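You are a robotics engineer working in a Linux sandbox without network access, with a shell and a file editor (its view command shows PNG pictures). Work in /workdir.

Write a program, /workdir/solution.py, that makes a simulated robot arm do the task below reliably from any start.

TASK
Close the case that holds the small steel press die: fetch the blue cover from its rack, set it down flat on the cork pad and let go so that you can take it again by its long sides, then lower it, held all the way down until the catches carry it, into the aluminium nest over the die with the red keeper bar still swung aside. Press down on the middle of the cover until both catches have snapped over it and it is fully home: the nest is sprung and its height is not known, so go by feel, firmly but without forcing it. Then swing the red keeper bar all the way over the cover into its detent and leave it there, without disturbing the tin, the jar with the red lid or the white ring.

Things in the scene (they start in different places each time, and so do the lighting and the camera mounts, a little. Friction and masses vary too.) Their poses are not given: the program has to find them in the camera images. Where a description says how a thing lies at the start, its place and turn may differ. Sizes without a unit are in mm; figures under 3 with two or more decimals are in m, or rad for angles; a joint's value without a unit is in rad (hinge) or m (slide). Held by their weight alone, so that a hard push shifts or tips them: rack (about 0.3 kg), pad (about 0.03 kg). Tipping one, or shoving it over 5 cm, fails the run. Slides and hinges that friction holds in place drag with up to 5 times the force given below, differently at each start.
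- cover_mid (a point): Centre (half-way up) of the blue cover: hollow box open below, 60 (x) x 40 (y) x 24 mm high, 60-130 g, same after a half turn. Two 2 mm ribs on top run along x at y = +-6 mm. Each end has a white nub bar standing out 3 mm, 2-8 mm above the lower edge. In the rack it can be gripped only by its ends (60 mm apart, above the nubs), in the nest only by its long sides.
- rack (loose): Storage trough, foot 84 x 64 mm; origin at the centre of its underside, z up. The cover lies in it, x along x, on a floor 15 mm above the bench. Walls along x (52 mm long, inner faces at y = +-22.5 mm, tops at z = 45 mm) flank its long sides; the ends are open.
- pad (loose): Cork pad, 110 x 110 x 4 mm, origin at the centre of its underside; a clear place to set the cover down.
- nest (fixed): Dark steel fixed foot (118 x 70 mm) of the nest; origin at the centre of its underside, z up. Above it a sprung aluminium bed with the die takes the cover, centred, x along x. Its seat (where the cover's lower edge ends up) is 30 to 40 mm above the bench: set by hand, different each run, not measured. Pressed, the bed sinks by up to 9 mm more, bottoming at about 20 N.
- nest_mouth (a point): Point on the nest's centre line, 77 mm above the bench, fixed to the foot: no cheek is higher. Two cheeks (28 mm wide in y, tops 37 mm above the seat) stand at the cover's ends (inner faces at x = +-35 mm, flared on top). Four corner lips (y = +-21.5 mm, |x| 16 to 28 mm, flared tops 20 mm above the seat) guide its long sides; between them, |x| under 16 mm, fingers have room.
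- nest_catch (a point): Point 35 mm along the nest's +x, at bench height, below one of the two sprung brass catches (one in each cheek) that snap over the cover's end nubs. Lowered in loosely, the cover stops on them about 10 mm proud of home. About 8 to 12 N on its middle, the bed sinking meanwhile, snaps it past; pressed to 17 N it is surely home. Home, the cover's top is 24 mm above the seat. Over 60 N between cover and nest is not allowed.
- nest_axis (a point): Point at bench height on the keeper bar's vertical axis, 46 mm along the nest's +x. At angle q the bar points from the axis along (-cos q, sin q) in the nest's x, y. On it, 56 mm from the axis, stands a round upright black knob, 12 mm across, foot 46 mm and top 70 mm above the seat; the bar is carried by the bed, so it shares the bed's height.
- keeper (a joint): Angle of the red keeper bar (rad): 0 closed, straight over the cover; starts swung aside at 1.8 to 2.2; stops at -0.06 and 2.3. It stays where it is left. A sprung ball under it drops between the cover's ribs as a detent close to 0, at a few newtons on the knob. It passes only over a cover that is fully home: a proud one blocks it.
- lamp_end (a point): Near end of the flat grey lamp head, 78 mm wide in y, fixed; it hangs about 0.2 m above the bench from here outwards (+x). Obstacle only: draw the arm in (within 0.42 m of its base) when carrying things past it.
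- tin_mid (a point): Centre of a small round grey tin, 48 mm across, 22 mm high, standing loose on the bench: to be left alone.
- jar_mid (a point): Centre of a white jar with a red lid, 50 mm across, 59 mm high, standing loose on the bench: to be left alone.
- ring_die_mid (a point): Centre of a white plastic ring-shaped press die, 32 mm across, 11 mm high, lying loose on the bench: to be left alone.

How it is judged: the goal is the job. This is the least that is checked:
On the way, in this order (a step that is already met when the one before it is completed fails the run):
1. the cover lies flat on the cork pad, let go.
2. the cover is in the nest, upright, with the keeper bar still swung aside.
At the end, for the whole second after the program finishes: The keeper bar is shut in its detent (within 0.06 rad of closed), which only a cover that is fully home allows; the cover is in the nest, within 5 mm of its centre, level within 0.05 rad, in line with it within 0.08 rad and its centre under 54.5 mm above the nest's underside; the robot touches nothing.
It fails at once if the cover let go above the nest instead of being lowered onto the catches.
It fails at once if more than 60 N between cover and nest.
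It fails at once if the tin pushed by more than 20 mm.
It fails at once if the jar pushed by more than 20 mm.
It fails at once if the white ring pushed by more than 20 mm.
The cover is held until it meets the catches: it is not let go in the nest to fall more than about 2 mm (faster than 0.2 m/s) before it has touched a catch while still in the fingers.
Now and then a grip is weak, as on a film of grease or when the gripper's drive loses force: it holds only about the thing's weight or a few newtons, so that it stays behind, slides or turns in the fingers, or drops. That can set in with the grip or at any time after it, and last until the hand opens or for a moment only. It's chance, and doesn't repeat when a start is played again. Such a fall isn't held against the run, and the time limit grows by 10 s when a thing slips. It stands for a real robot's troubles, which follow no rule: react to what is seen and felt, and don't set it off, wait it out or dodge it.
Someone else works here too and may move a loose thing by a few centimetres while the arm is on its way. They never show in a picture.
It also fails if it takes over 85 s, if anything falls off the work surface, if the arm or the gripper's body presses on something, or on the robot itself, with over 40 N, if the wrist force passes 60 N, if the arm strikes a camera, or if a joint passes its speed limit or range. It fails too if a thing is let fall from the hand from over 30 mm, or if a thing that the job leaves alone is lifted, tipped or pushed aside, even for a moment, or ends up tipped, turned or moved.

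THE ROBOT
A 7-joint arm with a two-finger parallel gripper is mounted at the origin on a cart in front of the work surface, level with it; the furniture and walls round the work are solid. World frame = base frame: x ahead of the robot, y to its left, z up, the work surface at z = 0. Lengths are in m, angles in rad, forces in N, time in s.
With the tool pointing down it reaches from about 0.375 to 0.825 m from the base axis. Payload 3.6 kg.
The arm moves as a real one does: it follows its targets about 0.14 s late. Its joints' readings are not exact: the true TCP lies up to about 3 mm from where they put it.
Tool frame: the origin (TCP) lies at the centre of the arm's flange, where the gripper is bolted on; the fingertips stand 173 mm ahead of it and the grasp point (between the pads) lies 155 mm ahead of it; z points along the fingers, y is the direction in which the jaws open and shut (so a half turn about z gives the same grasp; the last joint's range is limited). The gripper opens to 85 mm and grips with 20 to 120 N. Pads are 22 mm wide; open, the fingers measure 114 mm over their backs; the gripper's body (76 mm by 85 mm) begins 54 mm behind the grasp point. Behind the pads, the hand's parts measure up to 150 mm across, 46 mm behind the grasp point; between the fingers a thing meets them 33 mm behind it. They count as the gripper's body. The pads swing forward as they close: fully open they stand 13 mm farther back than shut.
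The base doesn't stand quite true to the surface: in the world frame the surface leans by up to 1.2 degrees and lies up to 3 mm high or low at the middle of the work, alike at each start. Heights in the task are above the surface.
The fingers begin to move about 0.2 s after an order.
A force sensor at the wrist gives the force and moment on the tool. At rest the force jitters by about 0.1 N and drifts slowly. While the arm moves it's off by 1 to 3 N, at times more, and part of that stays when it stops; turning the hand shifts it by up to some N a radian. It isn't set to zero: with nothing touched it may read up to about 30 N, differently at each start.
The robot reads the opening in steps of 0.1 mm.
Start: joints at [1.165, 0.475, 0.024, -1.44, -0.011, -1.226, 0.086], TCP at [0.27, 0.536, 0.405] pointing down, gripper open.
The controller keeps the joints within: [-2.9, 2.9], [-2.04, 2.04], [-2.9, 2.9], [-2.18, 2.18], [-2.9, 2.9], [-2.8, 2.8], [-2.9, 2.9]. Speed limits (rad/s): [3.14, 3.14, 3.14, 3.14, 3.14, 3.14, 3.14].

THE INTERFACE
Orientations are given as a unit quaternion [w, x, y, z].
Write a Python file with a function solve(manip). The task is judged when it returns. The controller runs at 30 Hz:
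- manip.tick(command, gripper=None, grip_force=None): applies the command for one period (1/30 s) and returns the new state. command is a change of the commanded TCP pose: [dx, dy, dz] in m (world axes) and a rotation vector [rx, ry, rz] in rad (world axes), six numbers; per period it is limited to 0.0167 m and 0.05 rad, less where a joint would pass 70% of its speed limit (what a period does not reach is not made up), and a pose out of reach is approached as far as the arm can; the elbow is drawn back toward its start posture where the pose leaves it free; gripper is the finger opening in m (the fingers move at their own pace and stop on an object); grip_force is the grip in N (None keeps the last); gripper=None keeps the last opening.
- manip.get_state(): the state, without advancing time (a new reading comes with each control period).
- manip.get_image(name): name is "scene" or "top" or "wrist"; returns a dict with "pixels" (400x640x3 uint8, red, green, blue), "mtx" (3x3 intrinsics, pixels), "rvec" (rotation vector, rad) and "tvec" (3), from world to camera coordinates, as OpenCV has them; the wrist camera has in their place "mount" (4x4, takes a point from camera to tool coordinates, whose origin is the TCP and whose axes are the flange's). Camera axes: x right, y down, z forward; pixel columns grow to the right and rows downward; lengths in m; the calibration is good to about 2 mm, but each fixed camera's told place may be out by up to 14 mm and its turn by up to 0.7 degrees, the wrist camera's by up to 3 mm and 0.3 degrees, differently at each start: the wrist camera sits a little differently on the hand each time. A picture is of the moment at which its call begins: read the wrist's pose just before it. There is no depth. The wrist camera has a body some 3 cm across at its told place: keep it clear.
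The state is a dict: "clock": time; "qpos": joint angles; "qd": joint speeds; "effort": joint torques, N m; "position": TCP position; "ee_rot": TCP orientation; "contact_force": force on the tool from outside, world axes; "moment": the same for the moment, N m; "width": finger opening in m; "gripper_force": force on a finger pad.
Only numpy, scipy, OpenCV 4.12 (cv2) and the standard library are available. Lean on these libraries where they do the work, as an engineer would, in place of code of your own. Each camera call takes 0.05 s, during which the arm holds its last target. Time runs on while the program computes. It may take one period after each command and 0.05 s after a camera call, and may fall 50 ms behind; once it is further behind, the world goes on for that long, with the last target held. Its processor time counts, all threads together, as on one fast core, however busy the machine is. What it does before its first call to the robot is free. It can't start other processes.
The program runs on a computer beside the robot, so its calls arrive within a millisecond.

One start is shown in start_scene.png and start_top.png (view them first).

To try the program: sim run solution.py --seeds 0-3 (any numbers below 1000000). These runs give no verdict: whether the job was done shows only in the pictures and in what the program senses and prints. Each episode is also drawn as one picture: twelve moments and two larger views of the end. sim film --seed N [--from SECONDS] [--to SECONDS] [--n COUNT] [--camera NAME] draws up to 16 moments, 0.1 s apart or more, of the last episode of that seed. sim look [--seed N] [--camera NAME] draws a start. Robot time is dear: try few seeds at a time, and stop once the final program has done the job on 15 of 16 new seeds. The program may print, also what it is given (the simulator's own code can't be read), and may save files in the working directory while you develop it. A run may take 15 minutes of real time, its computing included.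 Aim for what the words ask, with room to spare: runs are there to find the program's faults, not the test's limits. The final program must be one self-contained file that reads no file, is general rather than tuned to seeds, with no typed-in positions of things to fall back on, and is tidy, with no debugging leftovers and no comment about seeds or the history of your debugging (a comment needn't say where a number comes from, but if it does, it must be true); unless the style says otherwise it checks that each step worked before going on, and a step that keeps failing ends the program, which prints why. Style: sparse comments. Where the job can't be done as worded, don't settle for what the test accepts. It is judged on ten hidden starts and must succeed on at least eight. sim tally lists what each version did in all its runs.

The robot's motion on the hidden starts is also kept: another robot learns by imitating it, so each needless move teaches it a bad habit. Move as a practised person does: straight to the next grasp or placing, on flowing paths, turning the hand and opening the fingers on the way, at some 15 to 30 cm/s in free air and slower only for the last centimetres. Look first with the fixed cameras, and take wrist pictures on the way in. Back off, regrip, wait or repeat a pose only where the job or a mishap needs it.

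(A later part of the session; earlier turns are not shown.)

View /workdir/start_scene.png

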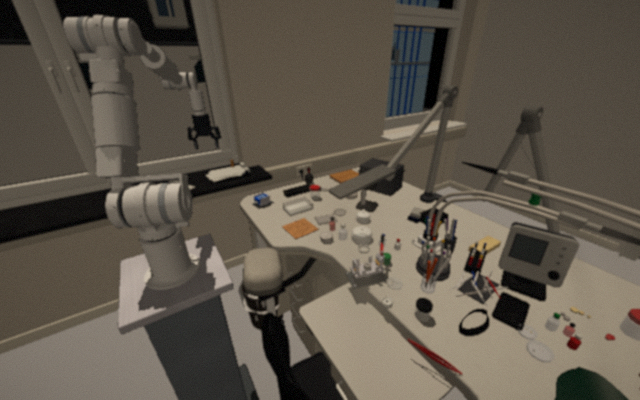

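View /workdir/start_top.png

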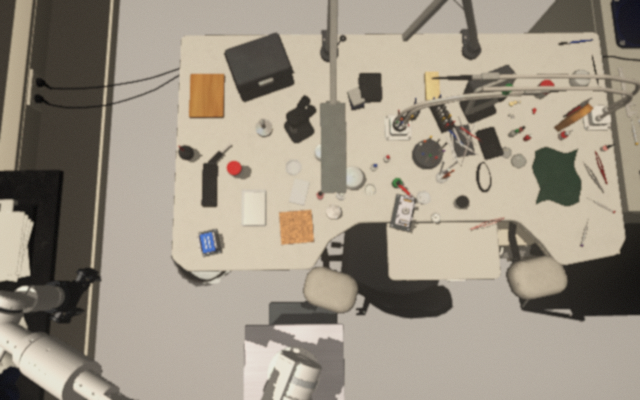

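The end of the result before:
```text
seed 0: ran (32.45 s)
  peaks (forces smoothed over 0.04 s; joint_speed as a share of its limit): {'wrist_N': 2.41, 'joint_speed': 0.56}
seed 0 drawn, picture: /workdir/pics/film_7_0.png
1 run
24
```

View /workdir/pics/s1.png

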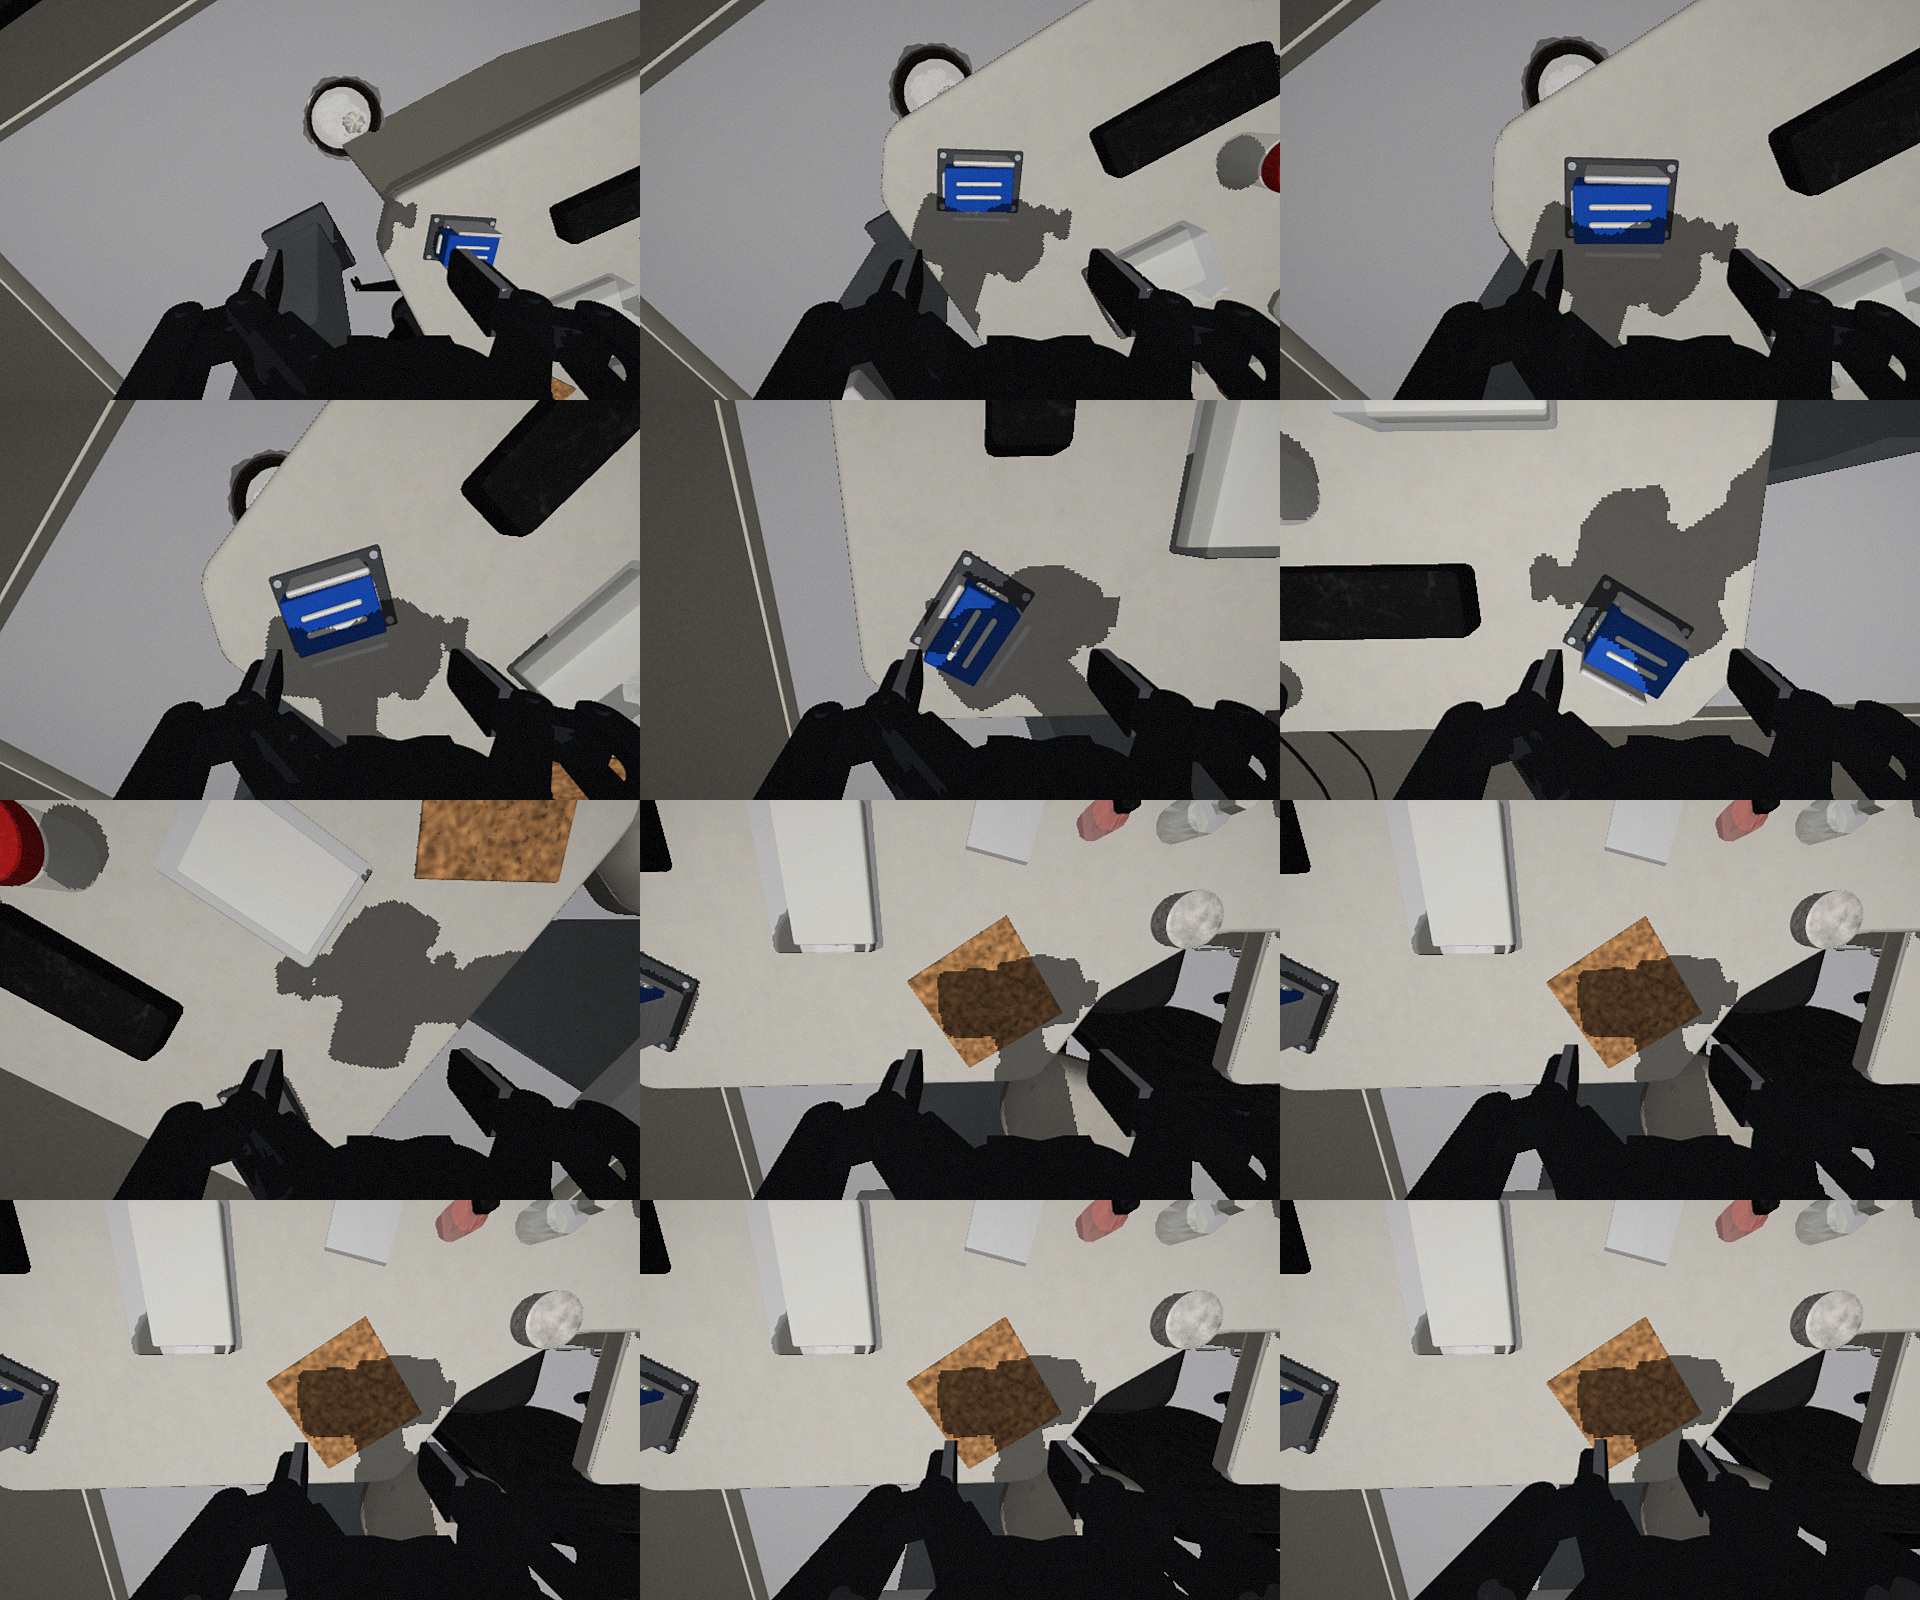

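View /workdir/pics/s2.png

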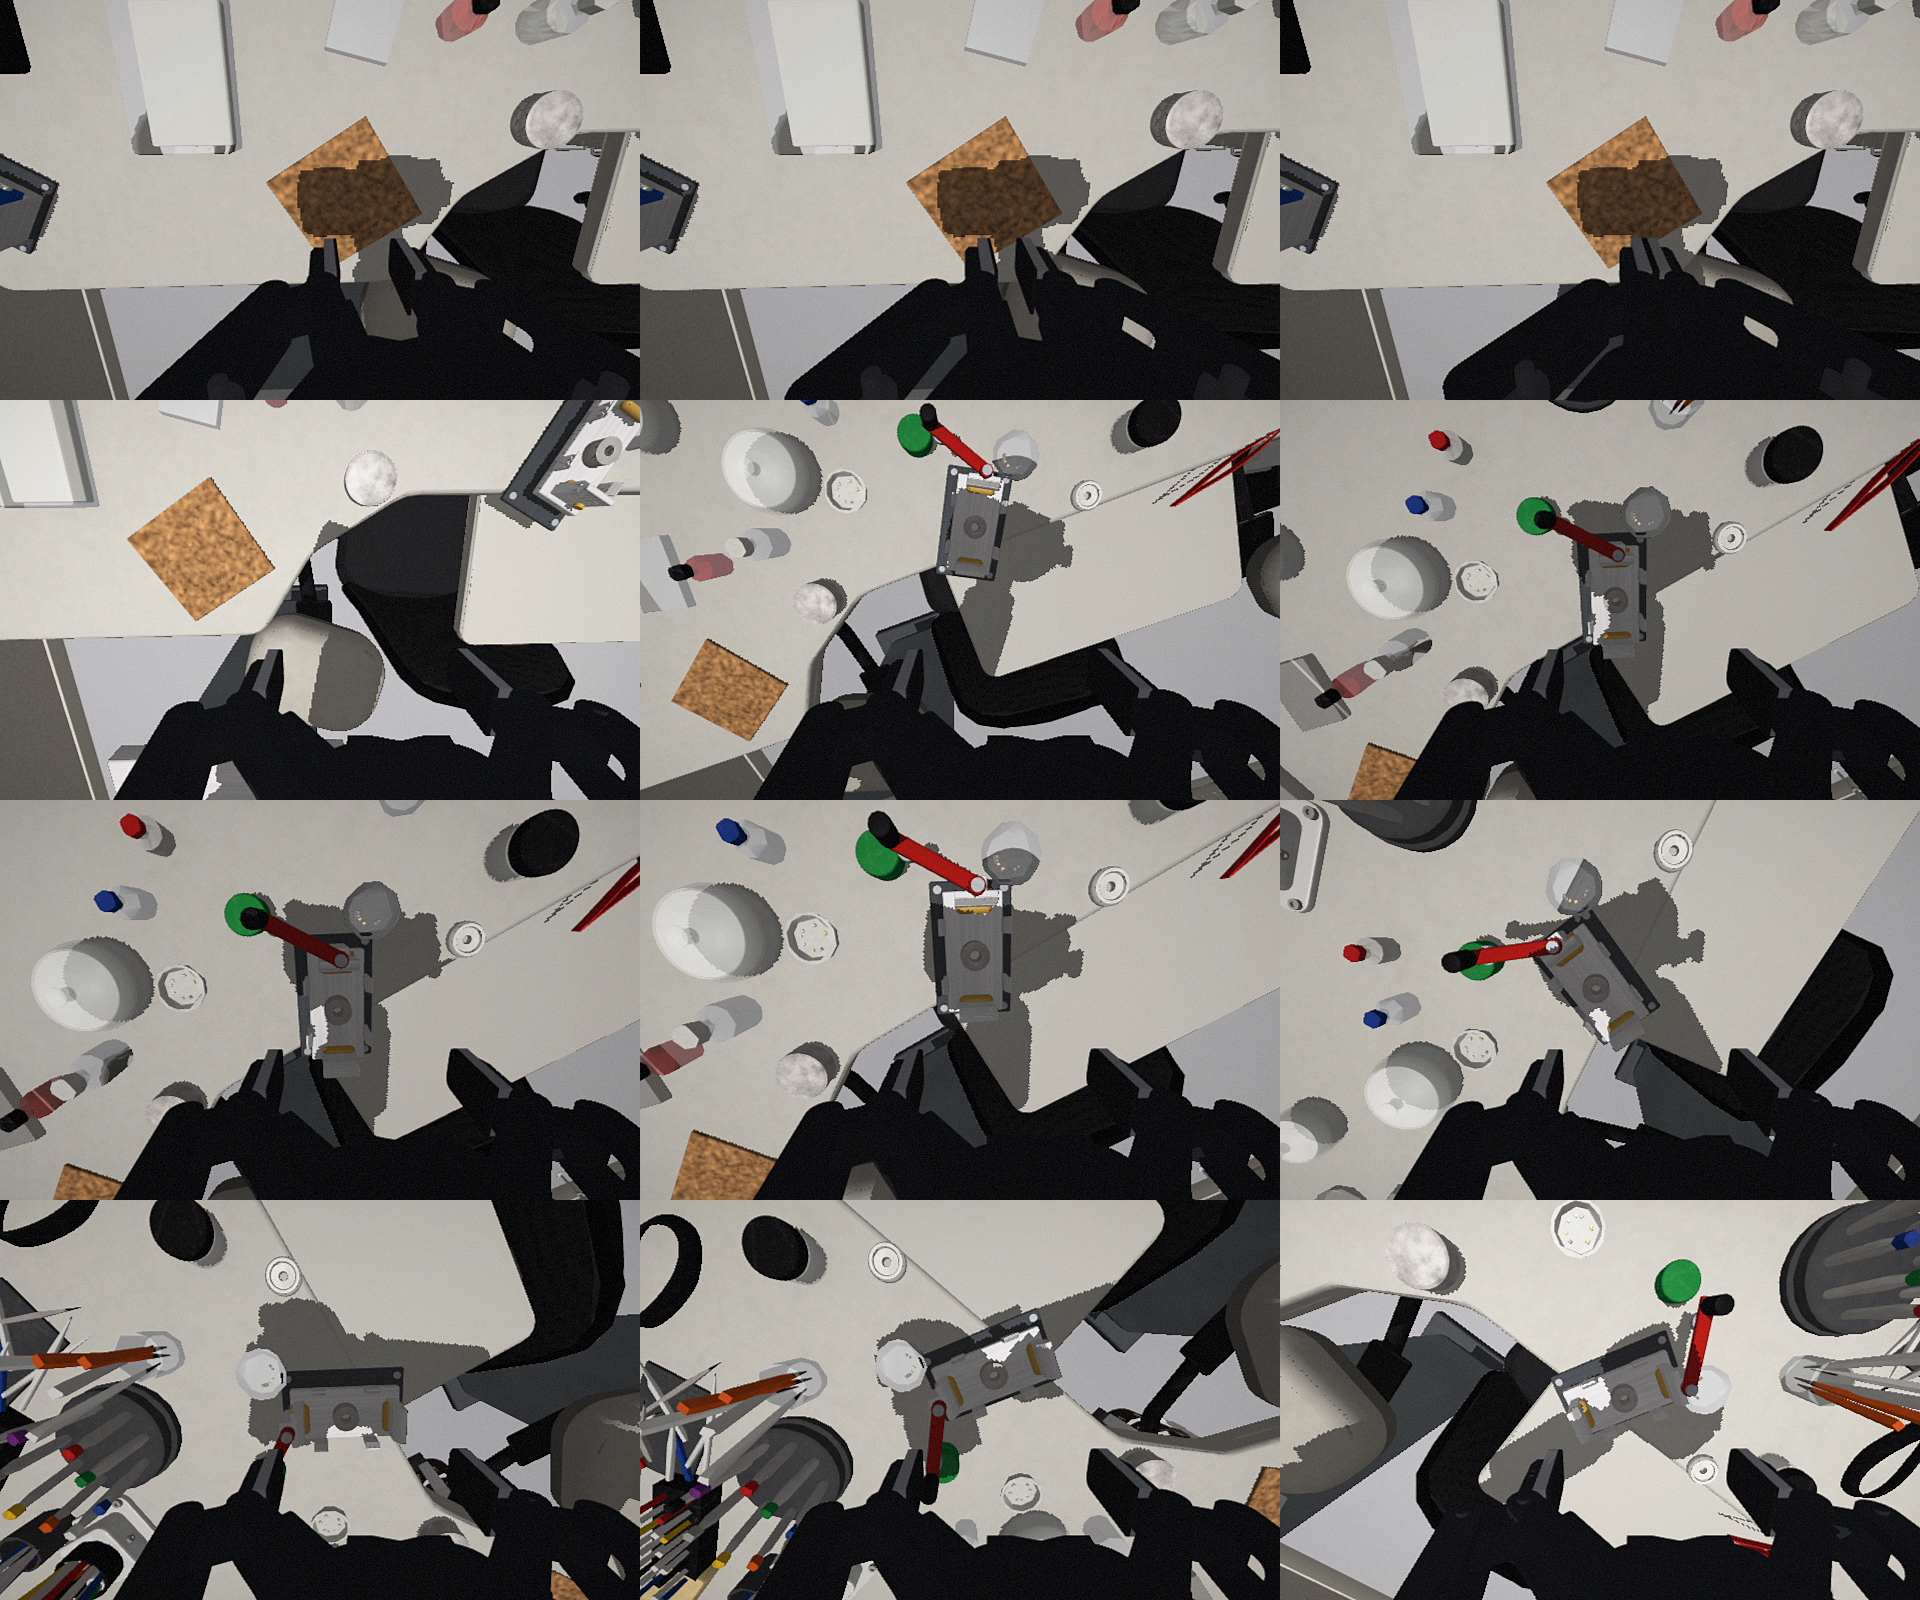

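```bash
cd /workdir; python3 - <<'E'
import pickle,cv2,numpy as np
from scipy.spatial.transform import Rotation as Rot
np.set_printoptions(precision=2,suppress=True,linewidth=200)
d=pickle.load(open('/workdir/data/survey.pkl','rb'))
C={15:(570,80),16:(335,110),18:(330,200),19:(330,130),21:(330,210),22:(350,190)}
o=[]
for k,(u,v) in C.items():
    im=d['ims'][k][2]['pixels']; c=cv2.getRectSubPix(im,(161,201),(u,v))
    c=(255*(c/255.)**.6).astype(np.uint8)
    o.append(cv2.resize(c,None,fx=4,fy=4,interpolation=cv2.INTER_CUBIC))
cv2.imwrite('pics/z.png',np.vstack([np.hstack(o[:3]),np.hstack(o[3:])])[...,::-1])
L=d['log']
for i in list(range(0,130,4))+list(range(130,len(L),25)):
    p,q,g,s=L[i]
    print(i,'%.2f'%s['clock'],p*1e3,(s['position']-p)*1e3,np.degrees((Rot.from_quat(s['ee_rot'],scalar_first=True)*Rot.from_quat(q).inv()).as_rotvec()),s['contact_force'],'%.1f'%(s['width']*1e3),g,s['qpos'][6].round(2))
for t,s,im in d['ims']:
    i=np.argmin([abs(l[3]['clock']-s['clock']) for l in L]); p,q,g,_=L[i]
    print(t,p,(s['position']-p)*1e3,np.degrees((Rot.from_quat(s['ee_rot'],scalar_first=True)*Rot.from_quat(q).inv()).as_rotvec()),s['contact_force'],s['width'],s['qpos'])
E
```

View /workdir/pics/z.png

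View /workdir/pics/film_7_0.png

```text
0 0.08 [266.81 538.44 402.03] [-0.04  0.06  0.03] [ 0. -0.  0.] [  5.84  11.59 -19.63] 85.5 None 0.08
4 0.22 [268.68 535.53 400.95] [-1.88  2.95  1.11] [0.   0.   0.05] [  5.91  11.89 -19.76] 85.5 None 0.08
8 0.35 [276.21 523.8  396.57] [-6.04 11.52  4.97] [ 0.08 -0.11  0.15] [  5.65  13.54 -19.02] 85.5 None 0.08
12 0.48 [290.87 501.   388.05] [-11.26  20.42   9.54] [ 0.   -0.27  0.23] [  6.    12.25 -19.5 ] 85.5 None 0.06
16 0.62 [311.86 468.32 375.85] [-16.8   29.65  13.76] [ 0.02 -0.28  0.3 ] [  4.95  12.77 -19.95] 85.5 None 0.02
20 0.75 [336.88 429.38 361.31] [-20.62  36.4   16.5 ] [ 0.02 -0.29  0.38] [  4.19  11.36 -18.77] 85.5 None -0.04
24 0.93 [362.74 389.12 346.28] [-13.16  27.15  15.05] [-0.23 -0.26 -0.41] [  7.64  10.35 -20.91] 85.5 None -0.12
28 1.07 [386.11 352.75 332.7 ] [-19.6   34.95  15.89] [ 0.05 -0.25  0.37] [  3.64  15.17 -19.75] 85.5 None -0.19
32 1.20 [404.14 324.68 322.22] [-13.57  25.92  14.94] [ 0.1  -0.4  -0.03] [  7.22  12.72 -20.62] 85.5 None -0.27
36 1.33 [415.21 307.46 315.78] [-5.45 12.26 12.79] [ 0.09 -0.5  -0.61] [  6.19  10.85 -20.06] 85.5 None -0.32
40 1.47 [419.56 300.68 313.25] [0.02 2.49 8.58] [ 0.04 -0.39 -0.67] [  6.85  11.17 -20.04] 85.5 None -0.36
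44 1.60 [420. 300. 313.] [ 3.22 -2.71  4.94] [ 0.03 -0.34 -0.6 ] [  6.35  12.17 -20.09] 85.5 None -0.38
48 1.73 [420. 300. 313.] [ 3.71 -3.6   3.62] [-0.   -0.33 -0.54] [  6.36  11.98 -20.08] 85.5 None -0.38
52 1.87 [420. 300. 313.] [ 3.05 -2.65  3.05] [ 0.02 -0.28 -0.4 ] [  6.61  11.8  -19.83] 85.5 None -0.38
56 2.00 [420. 300. 313.] [ 1.42 -0.29  2.74] [ 0.04 -0.25 -0.08] [  6.44  11.65 -19.75] 85.5 None -0.38
60 2.18 [420.   300.   310.52] [ 2.01 -0.94  4.98] [ 0.   -0.27 -0.16] [  5.79  12.07 -19.94] 85.5 None -0.38
64 2.32 [420. 300. 278.] [ 3.06 -1.72 31.15] [ 0.09 -0.43 -0.28] [  6.04  12.66 -17.19] 85.5 None -0.38
68 2.45 [420.   300.   245.48] [ 3.77 -1.99 33.53] [ 0.02 -0.49 -0.28] [  6.14  12.73 -20.35] 85.5 None -0.38
72 2.58 [420. 300. 243.] [ 3.42 -2.46  9.55] [-0.1  -0.33 -0.3 ] [  6.19  11.82 -21.  ] 85.5 None -0.39
76 2.72 [420. 300. 243.] [ 3.48 -2.51  3.74] [-0.03 -0.36 -0.33] [  6.31  12.34 -20.34] 85.5 None -0.39
80 2.85 [420. 300. 243.] [ 3.43 -2.51  3.13] [ 0.01 -0.37 -0.34] [  6.07  11.66 -19.89] 85.5 None -0.39
84 2.98 [420. 300. 243.] [ 3.34 -2.55  2.95] [ 0.02 -0.34 -0.34] [  6.32  11.83 -19.74] 85.5 None -0.39
88 3.17 [420. 300. 243.] [ 3.26 -2.58  2.76] [ 0.02 -0.3  -0.17] [  6.11  11.9  -20.17] 85.5 None -0.39
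92 3.30 [420. 300. 243.] [ 3.24 -2.57  2.53] [ 0.01 -0.28  1.44] [  6.53  11.72 -19.88] 85.5 None -0.38
96 3.43 [420. 300. 243.] [ 2.82 -3.45  1.8 ] [-0.04 -0.2   4.17] [  6.4   11.82 -19.4 ] 85.5 None -0.34
100 3.57 [420. 300. 243.] [ 2.23 -4.17  1.16] [-0.14 -0.11  7.13] [  6.86  10.91 -19.86] 85.5 None -0.27
104 3.70 [420. 300. 243.] [ 2.25 -4.19  1.12] [-0.18 -0.09  9.35] [  7.35  11.09 -19.62] 85.5 None -0.15
108 3.88 [420. 300. 243.] [ 2.19 -4.09  1.07] [-0.23 -0.06  8.39] [  8.6   10.7  -19.93] 85.5 None 0.03
112 4.02 [420. 300. 243.] [ 2.22 -4.15  1.06] [-0.27 -0.02  9.12] [  8.2  11.1 -19.5] 85.5 None 0.16
116 4.15 [420. 300. 243.] [ 2.2  -4.1   1.02] [-0.3   0.01  7.23] [  9.05   9.4  -19.99] 85.5 None 0.31
120 4.28 [420. 300. 243.] [ 2.18 -4.04  1.01] [-0.32  0.03  4.32] [  9.3    9.19 -20.01] 85.5 None 0.42
124 4.42 [420. 300. 243.] [ 2.17 -4.01  1.02] [-0.33  0.03  1.43] [  8.99   9.21 -19.87] 85.5 None 0.49
128 4.55 [420. 300. 243.] [ 2.29 -3.85  1.1 ] [-0.32  0.03 -0.23] [  9.44   9.22 -19.67] 85.5 None 0.52
130 4.62 [420. 300. 243.] [ 2.43 -3.51  0.85] [-0.38  0.04 -0.42] [  9.17   8.42 -19.87] 85.5 None 0.52
155 5.50 [420. 300. 243.] [ 3.39 -2.6   2.73] [-0.25 -0.14  3.56] [  9.07   8.32 -20.14] 85.5 None 0.61
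180 6.33 [420. 300. 243.] [ 2.44 -4.34  4.05] [-0.1  0.1  9.8] [  7.91   4.24 -19.23] 85.5 None 1.41
205 7.17 [420. 300. 243.] [ 3.19 -2.55  2.34] [-0.16  0.28 -0.16] [  6.31   3.72 -19.37] 85.5 None 1.97
230 8.05 [420.   284.07 245.65] [3.13 7.16 0.93] [-0.14  0.25 -3.22] [  6.4    4.29 -20.43] 85.5 None 2.0
255 8.93 [420.    96.91 276.85] [ 3.3  30.97 -2.62] [ -0.25   0.08 -10.31] [  6.27   8.99 -19.56] 85.5 None 1.01
280 9.77 [420.   0. 293.] [ 2.87 -4.48  2.6 ] [-0.26 -0.2  -1.19] [  9.13   8.57 -19.65] 85.5 None 0.1
305 10.65 [420.   0. 293.] [ 3.01 -2.66  2.9 ] [-0.25 -0.13 -0.36] [  9.53   8.83 -19.66] 70.3 0.07 0.08
330 11.53 [420.   0. 293.] [ 3.19 -2.66  2.63] [-0.25 -0.12 -0.38] [  9.19   8.73 -19.5 ] 61.8 0.06 0.08
355 12.42 [420.   0. 293.] [ 3.24 -2.65  2.63] [-0.25 -0.13 -0.38] [  9.27   8.83 -20.03] 59.9 0.05 0.07
380 13.30 [420.   0. 293.] [ 3.27 -2.65  2.63] [-0.25 -0.15 -0.38] [  9.38   8.69 -20.11] 50.0 0.04 0.07
405 14.18 [420.   0. 293.] [ 3.24 -2.66  2.63] [-0.25 -0.14 -0.38] [  9.47   8.86 -19.71] 40.0 0.03 0.07
430 15.02 [420.   0. 293.] [ 3.22 -2.65  2.63] [-0.25 -0.12 -0.38] [  9.16   8.8  -19.74] 30.0 0.03 0.07
455 15.90 [420.   0. 293.] [ 3.23 -2.66  2.63] [-0.25 -0.13 -0.38] [  9.49   8.76 -19.82] 15.0 0.015 0.07
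480 16.78 [420.   0. 293.] [ 3.24 -2.65  2.63] [-0.25 -0.13 -0.38] [  9.33   8.74 -19.73] 0.0 0 0.06
505 17.67 [ 380.64 -147.59  332.36] [ 9.22 18.41 -5.35] [-0.23  0.27 -0.75] [  8.57   9.27 -19.69] 72.2 0.085 -0.25
530 18.55 [ 384.4  -165.4   334.47] [-0.61  9.97  2.65] [-0.24 -0.22  0.84] [  8.57   9.56 -19.2 ] 85.0 None -0.32
555 19.38 [ 440. -360.  353.] [-2.03 -1.14  3.36] [-0.53 -0.29 -0.34] [  9.35   6.19 -20.03] 85.0 None -0.35
580 20.27 [ 497.87 -379.29  314.42] [-25.17   5.59  22.45] [-0.37  0.09  3.88] [  9.65   5.32 -19.37] 85.0 None -0.21
605 21.15 [ 500.  -380.   289.3] [ 3.85 -3.04 19.73] [-0.39 -0.15 -0.38] [  9.9    6.74 -18.84] 85.0 None -0.1
630 22.03 [ 480. -370.  283.] [ 19.79 -10.91   0.31] [-0.31 -0.01 -0.4 ] [  9.86   6.28 -19.31] 85.0 None -0.09
655 22.92 [ 460.1  -360.05  283.02] [ 3.25 -2.44  2.54] [-0.27  0.02 -0.17] [  9.49   6.52 -19.75] 85.0 None -0.09
680 23.75 [ 477.59 -368.79  287.4 ] [-3.19 -0.42  3.54] [-0.33  0.03  9.9 ] [  7.61   5.08 -19.56] 85.0 None 0.37
705 24.63 [ 499.3  -379.65  292.82] [-0.14 -1.92  4.14] [-0.07  0.13  3.24] [  4.32   3.56 -20.03] 85.0 None 1.27
730 25.52 [ 500.86 -379.43  293.  ] [ 2.63 -3.44  2.41] [0.01 0.29 0.18] [  4.05   3.41 -19.98] 85.0 None 1.4
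755 26.35 [ 530. -360.  293.] [ 3.64 -2.46  2.25] [ 0.14  0.32 -0.33] [  2.69   3.72 -19.88] 85.0 None 1.81
780 27.23 [ 528.44 -361.04  293.  ] [ 3.81 -2.28  2.63] [ 0.07  0.27 -3.75] [  3.1    3.98 -20.23] 85.0 None 1.75
805 28.07 [ 520.89 -366.07  293.  ] [ 4.73 -1.69  2.69] [-0.13  0.25 -9.54] [  6.18   3.2  -19.3 ] 85.0 None 1.15
830 28.90 [ 509.94 -373.37  293.  ] [ 4.83 -1.66  2.81] [ -0.29  -0.02 -10.56] [  9.39   6.12 -19.73] 85.0 None 0.12
855 29.73 [ 501.93 -378.72  293.  ] [ 2.38 -3.76  2.78] [-0.28 -0.09 -5.84] [  8.34  10.65 -19.93] 85.0 None -0.76
880 30.57 [ 500. -380.  293.] [ 2.15 -2.86  3.14] [-0.17 -0.2  -0.54] [  7.6   10.85 -19.68] 85.0 None -1.08
moving [0.34 0.42 0.36] [-21.13  37.39  16.91] [ 0.02 -0.29  0.39] [  4.54  12.33 -19.42] 0.085455 [ 1.06  0.43 -0.03 -1.6   0.01 -1.11 -0.06]
still [0.42 0.3  0.31] [0.98 0.5  2.59] [ 0.05 -0.23  0.01] [  6.09  12.24 -20.26] 0.085455 [ 0.78  0.43 -0.09 -1.78  0.04 -0.93 -0.38]
still [0.42 0.3  0.24] [ 3.31 -2.56  2.91] [ 0.02 -0.33 -0.34] [  6.11  11.5  -19.6 ] 0.085455 [ 0.76  0.53 -0.08 -1.84  0.05 -0.77 -0.39]
moving [0.42 0.3  0.24] [ 2.25 -4.19  1.11] [-0.19 -0.08  9.71] [  7.57  11.27 -19.88] 0.085455 [ 0.81  0.55 -0.15 -1.83  0.11 -0.77 -0.11]
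still [0.42 0.3  0.24] [ 4.07 -1.65  2.52] [-0.2  -0.21 -0.38] [ 10.4    9.38 -20.18] 0.085455 [ 0.89  0.58 -0.26 -1.79  0.19 -0.79  0.54]
still [0.42 0.3  0.24] [ 3.31 -2.58  2.61] [-0.13  0.24 -0.38] [  6.41   3.31 -19.88] 0.085455 [ 0.97  0.62 -0.39 -1.76  0.31 -0.82  2.01]
moving [0.42 0.15 0.27] [ 3.71 32.44 -2.98] [ -0.23   0.11 -10.87] [  8.62   4.05 -20.8 ] 0.085455 [ 0.66  0.44 -0.2  -1.95  0.12 -0.77  1.37]
still [0.42 0.   0.29] [ 2.37 -1.91  3.16] [-0.26 -0.13 -0.21] [  9.24   8.89 -19.99] 0.085455 [ 0.17  0.3  -0.07 -2.05  0.02 -0.79  0.08]
still [0.42 0.   0.29] [ 3.18 -2.66  2.62] [-0.25 -0.11 -0.38] [  9.17   9.   -20.13] 0.070065 [ 0.18  0.3  -0.09 -2.04  0.03 -0.79  0.08]
still [0.42 0.   0.29] [ 3.23 -2.65  2.63] [-0.25 -0.13 -0.38] [  9.32   8.8  -19.79] 0.05994 [ 0.18  0.31 -0.1  -2.04  0.03 -0.79  0.07]
still [0.42 0.   0.29] [ 3.26 -2.65  2.63] [-0.25 -0.14 -0.38] [  9.52   8.8  -19.82] 0.04995 [ 0.19  0.31 -0.1  -2.04  0.04 -0.79  0.07]
still [0.42 0.   0.29] [ 3.29 -2.65  2.63] [-0.25 -0.15 -0.38] [  9.34   8.91 -19.78] 0.03996 [ 0.19  0.31 -0.11 -2.04  0.04 -0.79  0.07]
still [0.42 0.   0.29] [ 3.22 -2.65  2.63] [-0.25 -0.12 -0.38] [  9.16   8.8  -19.74] 0.02997 [ 0.2   0.31 -0.11 -2.04  0.04 -0.79  0.07]
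still [0.42 0.   0.29] [ 3.23 -2.66  2.63] [-0.25 -0.13 -0.38] [  9.49   8.86 -19.8 ] 0.014985 [ 0.2   0.31 -0.12 -2.04  0.04 -0.79  0.07]
still [0.42 0.   0.29] [ 3.2  -2.65  2.62] [-0.25 -0.12 -0.38] [  9.38   8.82 -19.68] 0.0 [ 0.2   0.31 -0.12 -2.04  0.04 -0.79  0.06]
still [ 0.38 -0.15  0.33] [ 3.42 -1.78  2.49] [-0.23 -0.1  -0.28] [  9.25   8.69 -20.14] 0.08505 [-0.09  0.25 -0.2  -2.    0.06 -0.9  -0.32]
still [ 0.44 -0.36  0.35] [ 5.75 -0.77  2.04] [-0.19  0.1  -0.08] [  9.08   7.15 -19.9 ] 0.08505 [-0.48  0.51 -0.18 -1.55  0.09 -1.09 -0.33]
still [ 0.5  -0.38  0.31] [ 3.47 -2.58  2.99] [-0.3  -0.03 -0.4 ] [  9.3    6.45 -19.32] 0.08505 [-0.5   0.64 -0.12 -1.42  0.08 -1.08 -0.11]
still [ 0.5  -0.38  0.28] [ 3.3  -2.71  1.3 ] [-0.21  0.13 -0.38] [  9.74   6.78 -19.8 ] 0.08505 [-0.53  0.66 -0.08 -1.46  0.05 -1.02 -0.09]
still [ 0.46 -0.36  0.28] [ 3.49 -2.31  2.42] [-0.25  0.02 -0.36] [  9.3    6.74 -19.78] 0.08505 [-0.53  0.59 -0.08 -1.6   0.05 -0.95 -0.09]
moving [ 0.48 -0.37  0.29] [-3.34 -0.36  3.49] [-0.31  0.05 10.21] [  9.06   4.12 -19.88] 0.08505 [-0.47  0.63 -0.18 -1.53  0.12 -0.99  0.45]
still [ 0.5  -0.38  0.29] [ 3.78 -2.95  2.06] [ 0.01  0.3  -0.37] [  3.99   3.22 -19.86] 0.08505 [-0.44  0.69 -0.23 -1.41  0.17 -1.06  1.4 ]
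still [ 0.53 -0.36  0.29] [ 3.85 -2.58  1.96] [ 0.15  0.34 -0.33] [  2.19   3.5  -20.1 ] 0.08505 [-0.4   0.71 -0.22 -1.37  0.16 -1.08  1.81]
still [ 0.5  -0.38  0.29] [ 3.17 -2.56  3.21] [-0.15 -0.29 -0.35] [  7.54  11.2  -19.38] 0.08505 [-0.77  0.59  0.29 -1.54 -0.19 -1.03 -1.12]
```

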